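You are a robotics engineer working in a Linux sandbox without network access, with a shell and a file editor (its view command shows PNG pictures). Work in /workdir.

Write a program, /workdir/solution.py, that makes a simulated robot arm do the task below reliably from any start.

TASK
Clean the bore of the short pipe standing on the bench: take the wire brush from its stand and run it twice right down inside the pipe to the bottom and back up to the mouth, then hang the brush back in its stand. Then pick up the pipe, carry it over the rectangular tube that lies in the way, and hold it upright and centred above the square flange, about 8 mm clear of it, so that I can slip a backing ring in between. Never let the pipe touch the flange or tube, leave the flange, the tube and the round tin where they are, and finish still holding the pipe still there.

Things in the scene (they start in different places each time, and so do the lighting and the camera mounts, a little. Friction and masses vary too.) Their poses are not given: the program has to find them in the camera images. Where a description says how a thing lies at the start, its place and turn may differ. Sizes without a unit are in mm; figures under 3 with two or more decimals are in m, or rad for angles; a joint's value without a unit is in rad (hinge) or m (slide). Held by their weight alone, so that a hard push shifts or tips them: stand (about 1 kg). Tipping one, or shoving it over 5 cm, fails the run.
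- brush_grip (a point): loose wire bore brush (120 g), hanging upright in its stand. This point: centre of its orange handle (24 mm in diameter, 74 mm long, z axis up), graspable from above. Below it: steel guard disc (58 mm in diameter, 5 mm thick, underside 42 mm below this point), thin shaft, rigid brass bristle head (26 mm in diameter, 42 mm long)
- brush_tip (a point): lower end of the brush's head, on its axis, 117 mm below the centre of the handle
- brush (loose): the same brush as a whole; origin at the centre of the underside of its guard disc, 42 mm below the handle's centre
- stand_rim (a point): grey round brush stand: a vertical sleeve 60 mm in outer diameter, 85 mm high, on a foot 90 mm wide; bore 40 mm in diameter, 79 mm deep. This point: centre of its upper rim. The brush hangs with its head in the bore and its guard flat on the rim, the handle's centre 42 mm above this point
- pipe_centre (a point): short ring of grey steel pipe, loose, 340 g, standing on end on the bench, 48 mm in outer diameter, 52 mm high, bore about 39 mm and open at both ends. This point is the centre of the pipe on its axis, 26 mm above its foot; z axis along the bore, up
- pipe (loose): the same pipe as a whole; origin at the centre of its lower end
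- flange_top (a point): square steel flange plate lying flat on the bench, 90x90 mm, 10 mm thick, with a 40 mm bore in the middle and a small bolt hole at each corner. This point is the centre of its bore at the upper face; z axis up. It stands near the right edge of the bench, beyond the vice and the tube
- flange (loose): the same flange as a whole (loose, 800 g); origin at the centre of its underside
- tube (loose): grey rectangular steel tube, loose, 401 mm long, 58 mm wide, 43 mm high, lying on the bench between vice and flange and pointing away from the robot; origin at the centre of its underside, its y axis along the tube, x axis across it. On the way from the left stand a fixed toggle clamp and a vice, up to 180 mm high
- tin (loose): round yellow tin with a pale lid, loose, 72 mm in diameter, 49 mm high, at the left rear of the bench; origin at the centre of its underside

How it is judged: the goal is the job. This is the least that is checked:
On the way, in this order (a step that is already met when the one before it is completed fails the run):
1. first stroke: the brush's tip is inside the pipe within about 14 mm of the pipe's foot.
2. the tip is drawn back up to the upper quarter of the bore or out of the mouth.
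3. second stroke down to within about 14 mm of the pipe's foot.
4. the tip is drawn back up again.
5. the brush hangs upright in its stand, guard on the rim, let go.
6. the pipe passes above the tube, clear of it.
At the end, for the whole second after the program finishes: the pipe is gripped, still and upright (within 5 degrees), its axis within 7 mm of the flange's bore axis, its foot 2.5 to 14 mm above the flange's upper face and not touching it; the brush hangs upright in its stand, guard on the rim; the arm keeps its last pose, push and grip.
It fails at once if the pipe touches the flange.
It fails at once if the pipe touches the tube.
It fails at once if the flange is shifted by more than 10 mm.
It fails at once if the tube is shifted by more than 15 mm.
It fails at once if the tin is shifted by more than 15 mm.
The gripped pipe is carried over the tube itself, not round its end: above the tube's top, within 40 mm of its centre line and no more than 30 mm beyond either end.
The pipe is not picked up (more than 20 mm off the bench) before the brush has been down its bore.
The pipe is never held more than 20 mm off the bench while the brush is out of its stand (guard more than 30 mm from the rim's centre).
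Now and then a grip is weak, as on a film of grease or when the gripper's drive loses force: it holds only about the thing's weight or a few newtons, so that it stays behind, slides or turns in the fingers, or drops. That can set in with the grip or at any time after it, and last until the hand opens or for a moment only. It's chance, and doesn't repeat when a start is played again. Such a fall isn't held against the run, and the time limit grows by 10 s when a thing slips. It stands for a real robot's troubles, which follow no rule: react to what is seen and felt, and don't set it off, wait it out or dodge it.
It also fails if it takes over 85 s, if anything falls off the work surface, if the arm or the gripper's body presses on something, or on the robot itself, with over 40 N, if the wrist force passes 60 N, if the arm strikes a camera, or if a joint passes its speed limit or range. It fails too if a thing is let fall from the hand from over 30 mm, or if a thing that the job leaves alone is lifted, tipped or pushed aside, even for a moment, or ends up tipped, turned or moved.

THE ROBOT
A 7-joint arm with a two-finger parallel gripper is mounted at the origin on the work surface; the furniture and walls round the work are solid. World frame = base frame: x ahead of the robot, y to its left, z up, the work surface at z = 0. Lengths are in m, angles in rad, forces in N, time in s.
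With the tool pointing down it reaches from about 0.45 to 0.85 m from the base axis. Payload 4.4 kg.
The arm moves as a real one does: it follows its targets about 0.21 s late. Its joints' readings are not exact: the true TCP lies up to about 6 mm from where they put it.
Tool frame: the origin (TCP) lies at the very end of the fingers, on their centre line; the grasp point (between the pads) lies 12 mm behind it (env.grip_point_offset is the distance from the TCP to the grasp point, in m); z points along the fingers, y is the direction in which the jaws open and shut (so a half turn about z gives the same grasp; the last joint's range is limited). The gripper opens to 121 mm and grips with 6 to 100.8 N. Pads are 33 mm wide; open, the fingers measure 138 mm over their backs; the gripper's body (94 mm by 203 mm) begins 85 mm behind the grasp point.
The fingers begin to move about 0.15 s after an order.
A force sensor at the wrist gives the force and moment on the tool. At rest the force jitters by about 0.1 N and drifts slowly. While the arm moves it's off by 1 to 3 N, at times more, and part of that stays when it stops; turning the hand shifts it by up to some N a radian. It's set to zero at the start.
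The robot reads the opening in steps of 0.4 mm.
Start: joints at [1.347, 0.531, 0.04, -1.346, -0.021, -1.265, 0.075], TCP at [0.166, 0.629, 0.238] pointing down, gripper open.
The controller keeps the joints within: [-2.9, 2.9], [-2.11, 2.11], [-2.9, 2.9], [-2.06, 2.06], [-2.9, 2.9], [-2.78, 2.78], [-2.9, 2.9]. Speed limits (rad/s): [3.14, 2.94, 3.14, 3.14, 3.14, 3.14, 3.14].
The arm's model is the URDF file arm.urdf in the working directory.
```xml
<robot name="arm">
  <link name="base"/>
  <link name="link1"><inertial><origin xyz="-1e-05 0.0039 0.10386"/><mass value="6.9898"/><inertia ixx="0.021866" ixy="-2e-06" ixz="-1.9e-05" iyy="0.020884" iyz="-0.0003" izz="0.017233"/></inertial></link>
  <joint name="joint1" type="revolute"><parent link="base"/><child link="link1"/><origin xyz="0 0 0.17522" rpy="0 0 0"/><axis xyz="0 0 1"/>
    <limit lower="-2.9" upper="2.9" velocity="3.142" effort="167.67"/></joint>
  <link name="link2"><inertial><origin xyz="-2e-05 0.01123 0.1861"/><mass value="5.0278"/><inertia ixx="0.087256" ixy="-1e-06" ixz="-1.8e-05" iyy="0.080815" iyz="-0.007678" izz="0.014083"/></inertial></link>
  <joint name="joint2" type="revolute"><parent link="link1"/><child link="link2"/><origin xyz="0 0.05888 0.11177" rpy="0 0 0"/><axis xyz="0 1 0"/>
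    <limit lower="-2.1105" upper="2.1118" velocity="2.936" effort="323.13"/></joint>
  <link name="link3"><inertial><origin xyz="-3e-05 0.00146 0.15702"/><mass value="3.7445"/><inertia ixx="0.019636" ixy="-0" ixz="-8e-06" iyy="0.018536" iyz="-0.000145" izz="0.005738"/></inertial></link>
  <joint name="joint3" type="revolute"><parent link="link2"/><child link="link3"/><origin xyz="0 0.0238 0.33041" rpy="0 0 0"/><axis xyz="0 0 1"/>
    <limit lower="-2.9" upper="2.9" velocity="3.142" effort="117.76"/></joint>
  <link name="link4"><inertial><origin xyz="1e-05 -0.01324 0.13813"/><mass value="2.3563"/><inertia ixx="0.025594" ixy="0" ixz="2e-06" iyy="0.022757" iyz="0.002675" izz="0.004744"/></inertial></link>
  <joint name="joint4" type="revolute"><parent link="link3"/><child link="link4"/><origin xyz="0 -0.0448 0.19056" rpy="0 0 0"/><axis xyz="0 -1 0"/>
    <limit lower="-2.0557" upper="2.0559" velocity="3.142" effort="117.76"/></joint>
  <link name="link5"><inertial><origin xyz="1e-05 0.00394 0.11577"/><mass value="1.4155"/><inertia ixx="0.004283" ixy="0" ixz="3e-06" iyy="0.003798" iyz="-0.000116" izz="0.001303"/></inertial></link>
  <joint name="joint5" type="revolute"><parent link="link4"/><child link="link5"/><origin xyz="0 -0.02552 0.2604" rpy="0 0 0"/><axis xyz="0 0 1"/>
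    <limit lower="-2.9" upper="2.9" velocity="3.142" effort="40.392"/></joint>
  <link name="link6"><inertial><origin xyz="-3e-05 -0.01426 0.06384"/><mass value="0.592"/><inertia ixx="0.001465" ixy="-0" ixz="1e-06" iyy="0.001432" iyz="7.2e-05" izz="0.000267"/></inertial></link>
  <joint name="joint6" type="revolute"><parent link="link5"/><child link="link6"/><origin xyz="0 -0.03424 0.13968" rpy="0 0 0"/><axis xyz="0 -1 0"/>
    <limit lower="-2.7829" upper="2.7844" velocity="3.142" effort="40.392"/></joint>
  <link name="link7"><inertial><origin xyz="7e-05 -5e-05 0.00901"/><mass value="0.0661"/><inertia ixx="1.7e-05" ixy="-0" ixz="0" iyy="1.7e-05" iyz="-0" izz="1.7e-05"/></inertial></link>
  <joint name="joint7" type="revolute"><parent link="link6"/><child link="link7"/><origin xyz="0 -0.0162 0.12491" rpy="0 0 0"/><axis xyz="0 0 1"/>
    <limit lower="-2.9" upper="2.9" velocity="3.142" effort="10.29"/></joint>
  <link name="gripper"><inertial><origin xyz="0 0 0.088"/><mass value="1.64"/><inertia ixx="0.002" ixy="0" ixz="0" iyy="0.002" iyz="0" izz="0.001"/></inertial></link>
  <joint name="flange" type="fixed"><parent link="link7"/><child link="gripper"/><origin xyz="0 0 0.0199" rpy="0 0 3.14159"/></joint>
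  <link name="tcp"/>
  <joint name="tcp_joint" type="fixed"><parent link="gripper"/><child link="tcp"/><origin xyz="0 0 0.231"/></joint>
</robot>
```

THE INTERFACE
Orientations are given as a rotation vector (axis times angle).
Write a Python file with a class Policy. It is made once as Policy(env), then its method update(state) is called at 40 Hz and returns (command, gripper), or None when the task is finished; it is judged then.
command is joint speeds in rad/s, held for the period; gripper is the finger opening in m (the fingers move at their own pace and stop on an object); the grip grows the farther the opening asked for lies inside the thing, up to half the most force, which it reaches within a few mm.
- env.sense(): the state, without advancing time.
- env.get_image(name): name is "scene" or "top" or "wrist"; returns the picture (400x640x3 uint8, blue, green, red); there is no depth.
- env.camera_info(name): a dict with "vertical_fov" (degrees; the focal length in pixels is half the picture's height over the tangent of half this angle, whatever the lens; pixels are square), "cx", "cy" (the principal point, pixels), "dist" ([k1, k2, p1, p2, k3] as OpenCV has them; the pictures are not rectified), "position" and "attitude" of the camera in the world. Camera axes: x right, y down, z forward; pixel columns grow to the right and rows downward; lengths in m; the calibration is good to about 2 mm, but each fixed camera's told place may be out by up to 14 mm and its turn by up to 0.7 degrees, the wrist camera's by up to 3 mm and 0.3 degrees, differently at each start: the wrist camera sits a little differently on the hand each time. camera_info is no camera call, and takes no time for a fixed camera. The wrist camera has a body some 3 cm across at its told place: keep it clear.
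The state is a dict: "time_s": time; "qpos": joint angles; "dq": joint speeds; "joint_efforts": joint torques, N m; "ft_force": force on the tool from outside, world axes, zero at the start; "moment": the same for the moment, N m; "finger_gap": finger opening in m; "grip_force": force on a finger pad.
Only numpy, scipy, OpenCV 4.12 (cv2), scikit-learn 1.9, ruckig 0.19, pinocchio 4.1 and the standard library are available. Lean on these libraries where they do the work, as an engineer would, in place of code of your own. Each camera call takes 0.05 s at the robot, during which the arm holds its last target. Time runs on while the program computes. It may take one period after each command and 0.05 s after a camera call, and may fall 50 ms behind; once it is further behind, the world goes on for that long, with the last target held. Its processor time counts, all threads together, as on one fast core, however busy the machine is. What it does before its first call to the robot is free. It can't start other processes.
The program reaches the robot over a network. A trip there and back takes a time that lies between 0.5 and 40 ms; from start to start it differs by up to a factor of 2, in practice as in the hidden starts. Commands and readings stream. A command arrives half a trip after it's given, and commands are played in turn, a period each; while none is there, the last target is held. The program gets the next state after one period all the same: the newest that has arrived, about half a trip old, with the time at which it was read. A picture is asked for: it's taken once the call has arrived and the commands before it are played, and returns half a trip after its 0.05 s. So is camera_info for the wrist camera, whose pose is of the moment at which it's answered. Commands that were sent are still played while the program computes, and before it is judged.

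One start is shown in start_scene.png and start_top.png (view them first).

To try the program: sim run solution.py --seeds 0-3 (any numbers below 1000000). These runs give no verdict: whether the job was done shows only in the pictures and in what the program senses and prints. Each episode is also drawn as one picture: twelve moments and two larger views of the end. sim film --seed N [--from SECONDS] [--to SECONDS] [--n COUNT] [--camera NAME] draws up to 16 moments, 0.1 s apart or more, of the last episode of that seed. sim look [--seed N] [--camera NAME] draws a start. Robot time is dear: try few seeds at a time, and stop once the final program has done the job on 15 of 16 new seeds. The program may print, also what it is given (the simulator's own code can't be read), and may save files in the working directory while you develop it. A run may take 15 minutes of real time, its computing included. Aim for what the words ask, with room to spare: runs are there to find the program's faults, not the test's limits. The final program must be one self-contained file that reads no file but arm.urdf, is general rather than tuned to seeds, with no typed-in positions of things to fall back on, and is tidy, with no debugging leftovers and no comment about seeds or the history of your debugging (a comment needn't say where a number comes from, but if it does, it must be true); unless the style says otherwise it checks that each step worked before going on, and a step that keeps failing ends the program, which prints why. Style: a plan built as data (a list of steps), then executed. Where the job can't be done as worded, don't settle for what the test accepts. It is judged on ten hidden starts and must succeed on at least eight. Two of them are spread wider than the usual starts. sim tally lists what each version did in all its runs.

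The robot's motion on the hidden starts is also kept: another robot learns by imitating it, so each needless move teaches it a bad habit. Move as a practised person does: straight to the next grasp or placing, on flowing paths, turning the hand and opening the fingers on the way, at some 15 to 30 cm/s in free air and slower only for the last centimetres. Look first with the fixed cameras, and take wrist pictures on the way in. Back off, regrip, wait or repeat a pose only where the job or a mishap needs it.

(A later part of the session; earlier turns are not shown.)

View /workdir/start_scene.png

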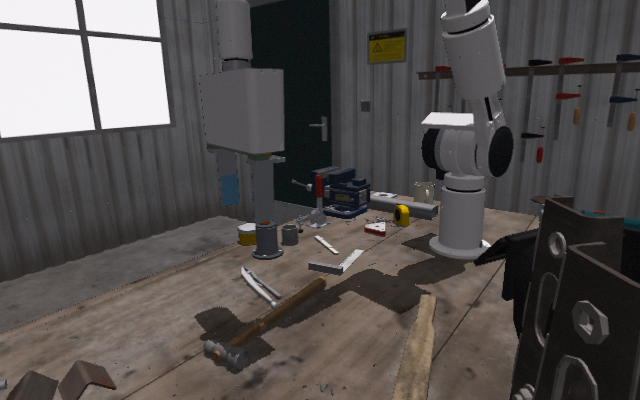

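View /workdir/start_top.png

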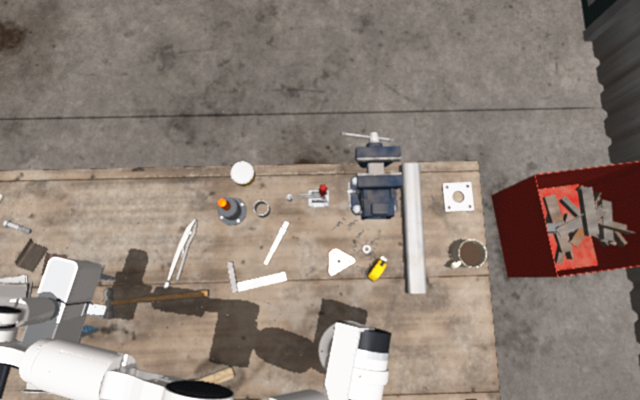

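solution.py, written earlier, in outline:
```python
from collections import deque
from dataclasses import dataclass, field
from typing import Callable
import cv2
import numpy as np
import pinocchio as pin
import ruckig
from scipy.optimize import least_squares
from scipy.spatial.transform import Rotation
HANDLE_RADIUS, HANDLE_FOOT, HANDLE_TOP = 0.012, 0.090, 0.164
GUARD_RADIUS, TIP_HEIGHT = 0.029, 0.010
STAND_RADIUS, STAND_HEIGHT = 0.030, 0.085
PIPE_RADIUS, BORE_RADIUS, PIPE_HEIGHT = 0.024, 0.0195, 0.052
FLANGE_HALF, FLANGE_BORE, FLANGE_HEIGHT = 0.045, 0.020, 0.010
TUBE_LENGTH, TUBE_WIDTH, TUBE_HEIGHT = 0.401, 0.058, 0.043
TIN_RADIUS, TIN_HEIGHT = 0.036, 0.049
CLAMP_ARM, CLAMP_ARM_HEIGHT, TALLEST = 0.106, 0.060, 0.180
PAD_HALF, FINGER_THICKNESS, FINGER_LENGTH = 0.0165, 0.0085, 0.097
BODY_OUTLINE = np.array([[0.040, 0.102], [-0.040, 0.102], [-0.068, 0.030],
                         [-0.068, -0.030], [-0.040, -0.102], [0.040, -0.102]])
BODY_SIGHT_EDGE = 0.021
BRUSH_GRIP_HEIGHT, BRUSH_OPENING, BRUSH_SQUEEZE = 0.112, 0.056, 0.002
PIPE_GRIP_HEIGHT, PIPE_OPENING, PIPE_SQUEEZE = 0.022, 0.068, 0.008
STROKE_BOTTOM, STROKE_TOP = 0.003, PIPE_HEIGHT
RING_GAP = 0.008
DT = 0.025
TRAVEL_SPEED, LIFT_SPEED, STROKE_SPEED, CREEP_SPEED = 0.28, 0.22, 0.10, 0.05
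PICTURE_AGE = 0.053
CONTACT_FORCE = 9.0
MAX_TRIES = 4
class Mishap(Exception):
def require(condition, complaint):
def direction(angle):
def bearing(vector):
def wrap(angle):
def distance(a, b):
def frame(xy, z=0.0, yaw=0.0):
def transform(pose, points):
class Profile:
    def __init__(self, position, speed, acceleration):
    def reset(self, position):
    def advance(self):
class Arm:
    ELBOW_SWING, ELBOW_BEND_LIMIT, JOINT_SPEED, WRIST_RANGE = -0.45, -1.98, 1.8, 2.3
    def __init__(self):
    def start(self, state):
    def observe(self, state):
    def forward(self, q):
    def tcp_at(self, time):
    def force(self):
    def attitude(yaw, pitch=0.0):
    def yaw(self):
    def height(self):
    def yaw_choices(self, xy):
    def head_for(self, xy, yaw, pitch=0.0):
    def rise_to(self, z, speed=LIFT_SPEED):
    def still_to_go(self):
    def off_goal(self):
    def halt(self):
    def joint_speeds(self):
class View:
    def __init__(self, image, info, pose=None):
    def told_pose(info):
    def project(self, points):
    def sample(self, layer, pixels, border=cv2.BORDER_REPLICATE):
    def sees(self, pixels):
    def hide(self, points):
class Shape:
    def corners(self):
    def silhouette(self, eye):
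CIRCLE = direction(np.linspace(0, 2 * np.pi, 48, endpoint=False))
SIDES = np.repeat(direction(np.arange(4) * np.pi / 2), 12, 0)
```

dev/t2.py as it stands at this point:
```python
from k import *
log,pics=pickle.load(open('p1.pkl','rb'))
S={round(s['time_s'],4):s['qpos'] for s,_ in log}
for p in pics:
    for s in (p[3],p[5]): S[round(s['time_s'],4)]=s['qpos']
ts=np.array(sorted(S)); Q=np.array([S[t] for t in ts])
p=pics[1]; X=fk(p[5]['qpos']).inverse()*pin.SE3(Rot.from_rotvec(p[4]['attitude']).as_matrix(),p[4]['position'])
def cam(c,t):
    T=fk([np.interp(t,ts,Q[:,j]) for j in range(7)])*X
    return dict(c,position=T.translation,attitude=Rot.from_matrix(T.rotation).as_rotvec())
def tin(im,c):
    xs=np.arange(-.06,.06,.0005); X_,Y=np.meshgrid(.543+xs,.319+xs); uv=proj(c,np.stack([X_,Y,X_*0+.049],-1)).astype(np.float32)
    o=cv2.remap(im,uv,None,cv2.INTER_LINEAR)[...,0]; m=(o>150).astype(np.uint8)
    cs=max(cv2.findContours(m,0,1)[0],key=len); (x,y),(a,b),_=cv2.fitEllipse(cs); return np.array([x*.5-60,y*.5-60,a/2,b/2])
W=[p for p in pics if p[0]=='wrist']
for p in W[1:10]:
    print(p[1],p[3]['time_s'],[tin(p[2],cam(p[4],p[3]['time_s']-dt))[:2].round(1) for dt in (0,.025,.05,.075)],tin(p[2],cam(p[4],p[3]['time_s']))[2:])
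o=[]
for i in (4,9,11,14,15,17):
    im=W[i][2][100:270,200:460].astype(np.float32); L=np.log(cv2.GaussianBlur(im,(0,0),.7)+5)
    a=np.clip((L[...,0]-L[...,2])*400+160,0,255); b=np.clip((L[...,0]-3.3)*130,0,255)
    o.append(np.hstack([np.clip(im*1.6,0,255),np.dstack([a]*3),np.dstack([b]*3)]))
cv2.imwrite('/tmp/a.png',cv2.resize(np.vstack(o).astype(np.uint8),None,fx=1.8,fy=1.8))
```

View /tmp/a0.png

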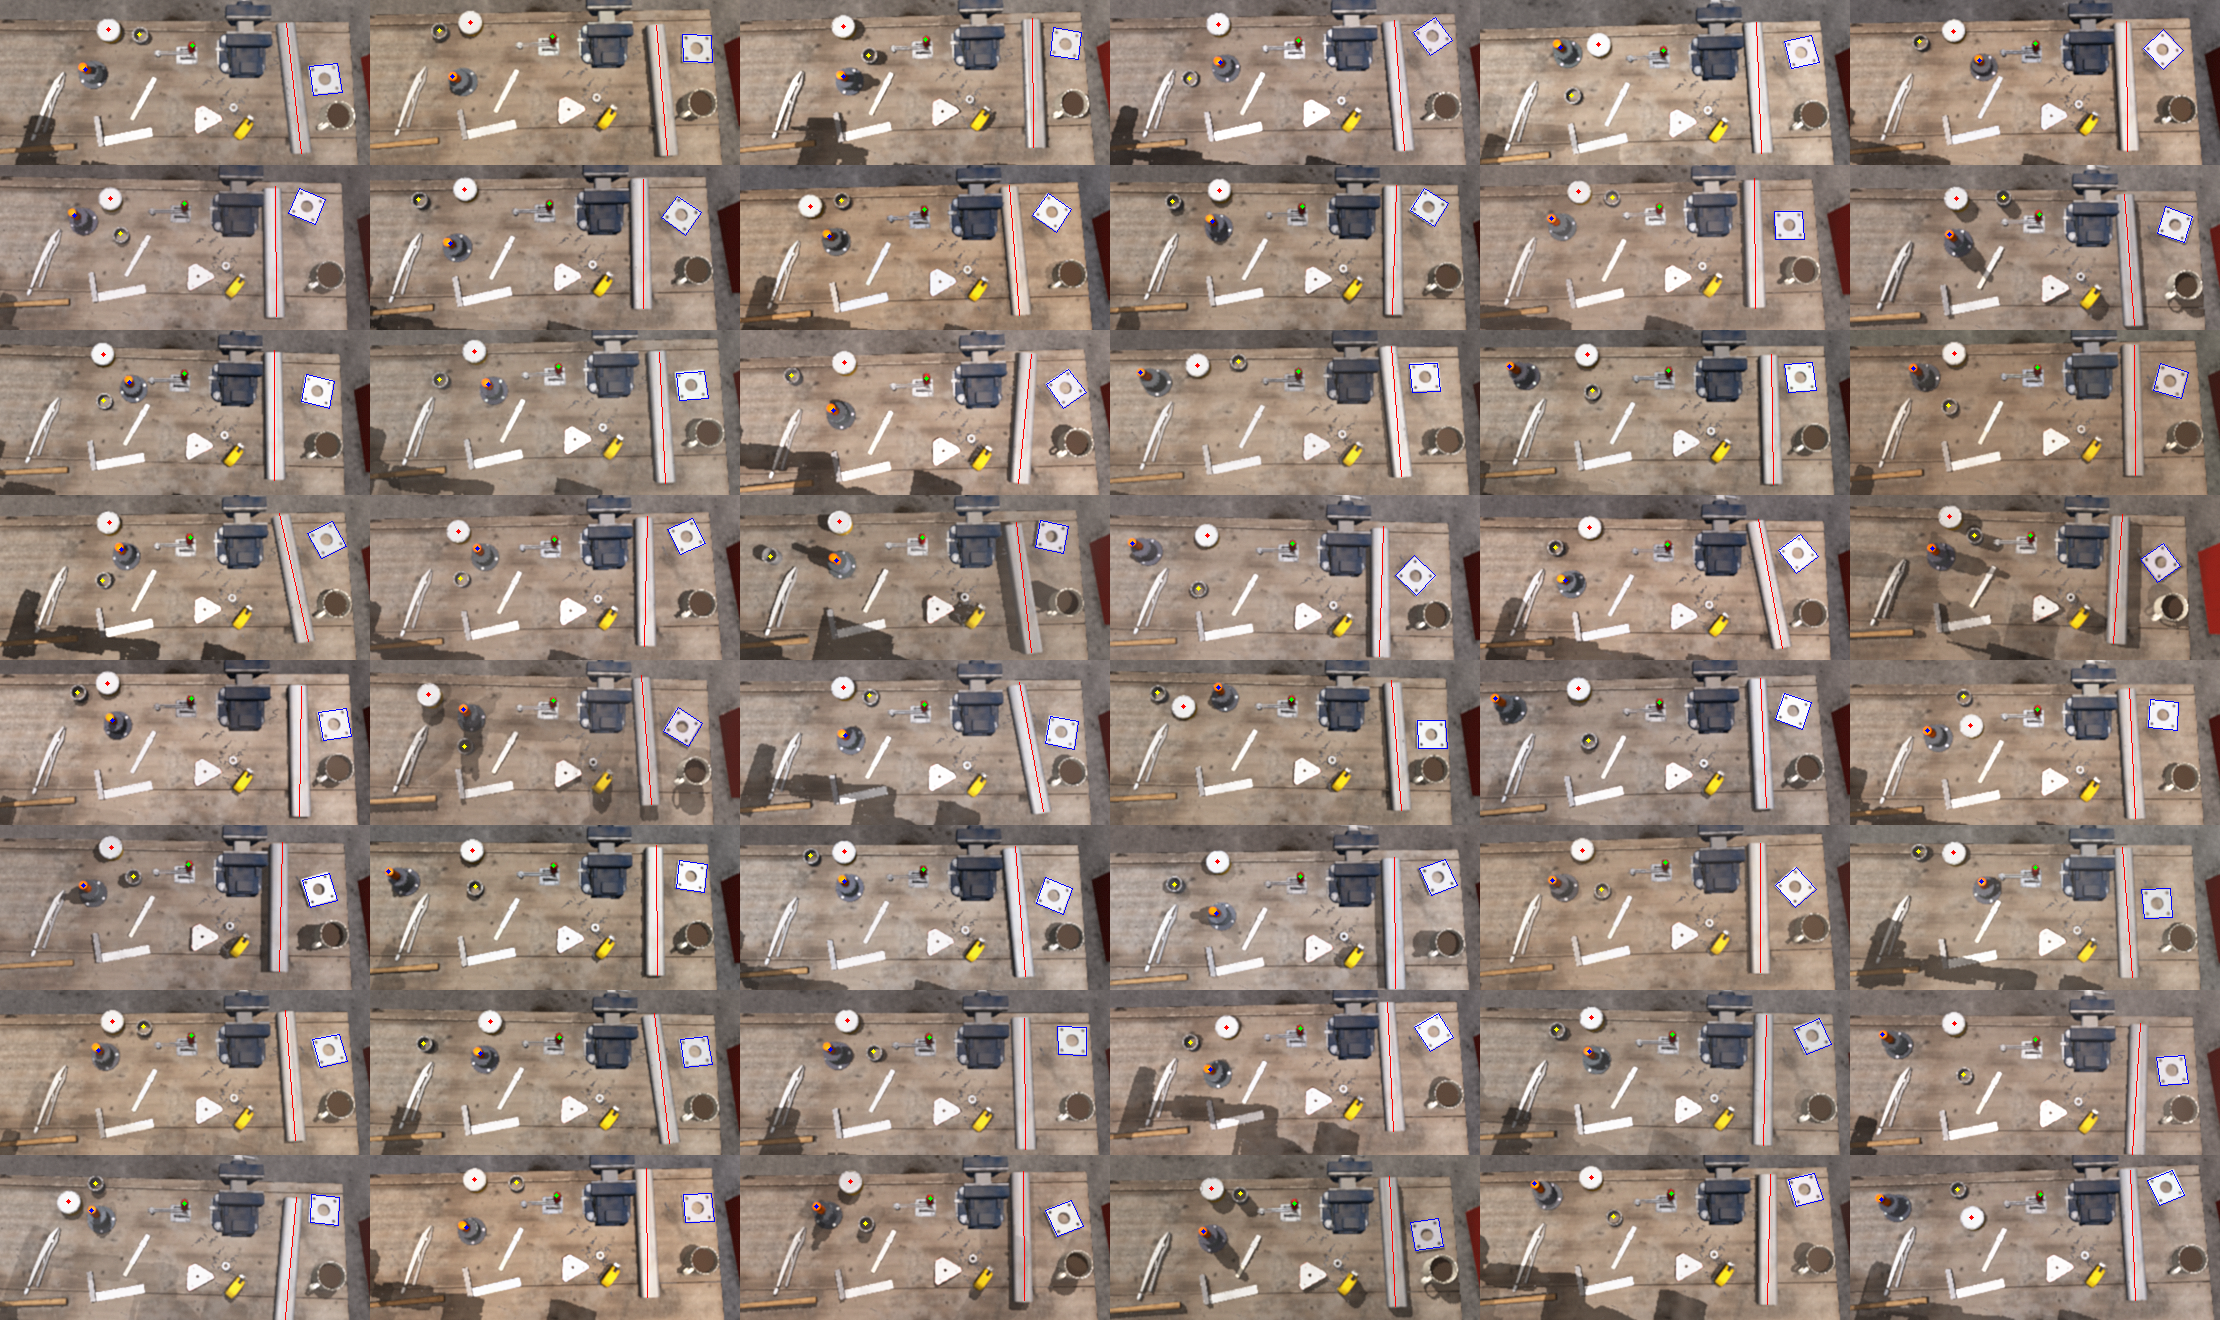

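```bash
cd /workdir/dev; cat > t6.py <<'E'
exec(open('t2.py').read().split('for p in W[1:10]')[0])
import sys,time; sys.path.insert(0,'/workdir'); import solution as S
for i,p in enumerate(W):
    t=p[3]['time_s']-.053; c=cam(p[4],t); t0=time.time(); v=S.View(p[2],c); v.clear[250:]=0
    tcp=fk([np.interp(t,ts,Q[:,j]) for j in range(7)])
    s=f"{i} jaw {S.jaw_offset(v,tcp,p[3]['finger_gap'])*1e3:.2f} "
    for sh,ps in ((S.HANDLE,S.frame([.41,.368])),(S.PIPE,S.frame([.53,.22]))) if i<12 else ((S.FLANGE,S.frame([.396,-.358],yaw=.02)),):
        t0=time.time();P,q=S.locate(v,sh,ps,.04); s+=f'{P.translation[:2]*1e3} {q:.2f} {time.time()-t0:.3f} | '
    print(s)
E
python3 t6.py
cat > tail.py <<'E'


import pickle as _pk, time as _time, os as _os
_Base = Policy
class Policy(_Base):
    def __init__(s, env):
        s.log=[]; s.pics=[]; s.last=None
        outer=s
        class Env:
            def sense(e): return env.sense()
            def camera_info(e,n):
                i=env.camera_info(n); outer.infos[n]=i; return i
            def get_image(e,n):
                im=env.get_image(n); outer.other.append((n,outer.arm.time,im)) if n!='wrist' else None; return im
        s.infos={}; s.other=[]
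        super().__init__(Env())
        pic=s.job.picture
        def picture():
            v=pic(); h=s.job.held
            s.pics.append(dict(t=s.arm.time,step=s.step.name,im=v.image,pose=v.pose.homogeneous.copy(),tcp=v.tcp.homogeneous.copy(),speed=v.speed,gap=s.arm.state['finger_gap'],held=h and (h.name,h.pose.homogeneous.copy())))
            return v
        s.job.picture=picture
        global locate
        loc=locate
        def locate(v,sh,p,*a):
            r=loc(v,sh,p,*a); n=[k for k,x in globals().items() if x is sh][0]
            if VERBOSE: print(f'   {s.arm.time:.2f} {n} {np.round(r[0].translation[:2]*1e3,1)} share {r[1]:.2f} v {v.speed:.2f}')
            return r
    def update(s,st):
        r=super().update(st)
        if s.step is not s.last:
            s.last=s.step; print(f"{st['time_s']:.2f} {s.step.name}")
        a=s.arm
        s.log.append(dict(st,step=s.step.name,tcp=a.tcp.translation.copy(),cmd=np.r_[a.across.position,a.height],opening=a.opening))
        if r is not None: r=inject(s,st,r)
        if r is None:
            name='/workdir/dev/logs/%d.pkl'%int(_time.time()*10)
            _pk.dump(dict(log=s.log,pics=s.pics,infos=s.infos,other=s.other),open(name,'wb')); print(name)
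        return r
VERBOSE=True
def inject(s,st,r): return r
E
mkdir -p logs; cat > go.sh <<'E'
#!/bin/bash
cd /workdir; cat solution.py dev/tail.py $2 > dev/dbg.py; sim run dev/dbg.py --seeds $1
E
chmod +x go.sh; ./go.sh 0
```

```text
0 jaw -1.00 [370. 328.] 0.00 0.016 | [490. 180.] 0.00 0.014 | 
1 jaw -1.31 [394.8849 369.711 ] 0.98 0.027 | [514.6471 221.6623] 0.92 0.021 | 
2 jaw -1.27 [393.9411 369.7719] 0.98 0.030 | [514.0745 222.3788] 1.00 0.030 | 
3 jaw -1.26 [394.5613 368.4401] 0.94 0.027 | [513.9389 220.9553] 0.99 0.032 | 
4 jaw -1.24 [394.9165 369.3894] 0.98 0.028 | [513.9521 222.1429] 0.97 0.039 | 
5 jaw -1.30 [394.6418 369.2112] 0.65 0.032 | [514.1866 222.133 ] 0.97 0.033 | 
6 jaw -1.16 [394.4976 369.0501] 0.46 0.020 | [514.6674 221.4648] 0.96 0.030 | 
7 jaw -0.93 [394.6154 368.    ] 0.00 0.013 | [514.7004 221.1617] 0.96 0.036 | 
8 jaw -0.95 [426.9231 355.6923] 0.00 0.011 | [514.3723 221.0908] 0.91 0.063 | 
9 jaw -1.26 [370. 328.] 0.00 0.012 | [513.3531 222.6495] 0.94 0.035 | 
10 jaw -1.31 [370. 328.] 0.00 0.013 | [513.8104 222.5111] 0.93 0.037 | 
11 jaw -1.22 [370. 328.] 0.00 0.015 | [515.5768 222.612 ] 0.62 0.035 | 
12 jaw -0.92 [ 390.1953 -350.7718] 1.00 0.034 | 
13 jaw -0.59 [ 391.0892 -349.1386] 0.98 0.026 | 
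14 jaw -1.28 [ 391.8225 -348.856 ] 1.00 0.028 | 
15 jaw -1.17 [ 392.2779 -349.4796] 0.98 0.024 | 
16 jaw -1.18 [ 392.1772 -349.9419] 0.98 0.032 | 
17 jaw -0.72 [ 391.4847 -351.6486] 0.57 0.025 | 
seed 0: ran (19.47 s, 0.12 s of it while the program computed)
  peaks (forces smoothed over 0.04 s; joint_speed as a share of its limit): {'wrist_N': 7.32, 'joint_speed': 0.2}
  printed:
    0.00 survey the bench
    0.26 grasp the brush
       1.64 HANDLE [394.2 368.4] share 0.98 v 0.29
       1.64 PIPE [513.8 221.3] share 0.98 v 0.29
       1.95 HANDLE [393.9 368.2] share 0.92 v 0.22
       1.95 PIPE [513.7 221.2] share 0.99 v 0.22
    3.30 bring the brush to the pipe
       4.73 PIPE [512.8 221.5] share 0.93 v 0.28
    4.96 first stroke down
    5.93 first stroke up
    6.73 second stroke down
    7.61 hang the brush up
    10.36 grasp the pipe
       10.92 HANDLE [394.  369.1] share 0.58 v 0.17
       12.03 PIPE [513.8 220.8] share 0.89 v 0.25
    13.06 carry the pipe over the tube
       16.27 FLANGE [ 389. -349.] share 0.98 v 0.28
       16.60 FLANGE [ 389.2 -349. ] share 0.71 v 0.25
    16.98 hold the pipe above the flange
       17.36 FLANGE [ 389.5 -351.2] share 0.47 v 0.16
       18.17 FLANGE [ 389.3 -351.6] share 0.48 v 0.00
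    /workdir/dev/logs/17992173831.pkl
seed 0 drawn, picture: /workdir/pics/film_3_0.png
1 run
```

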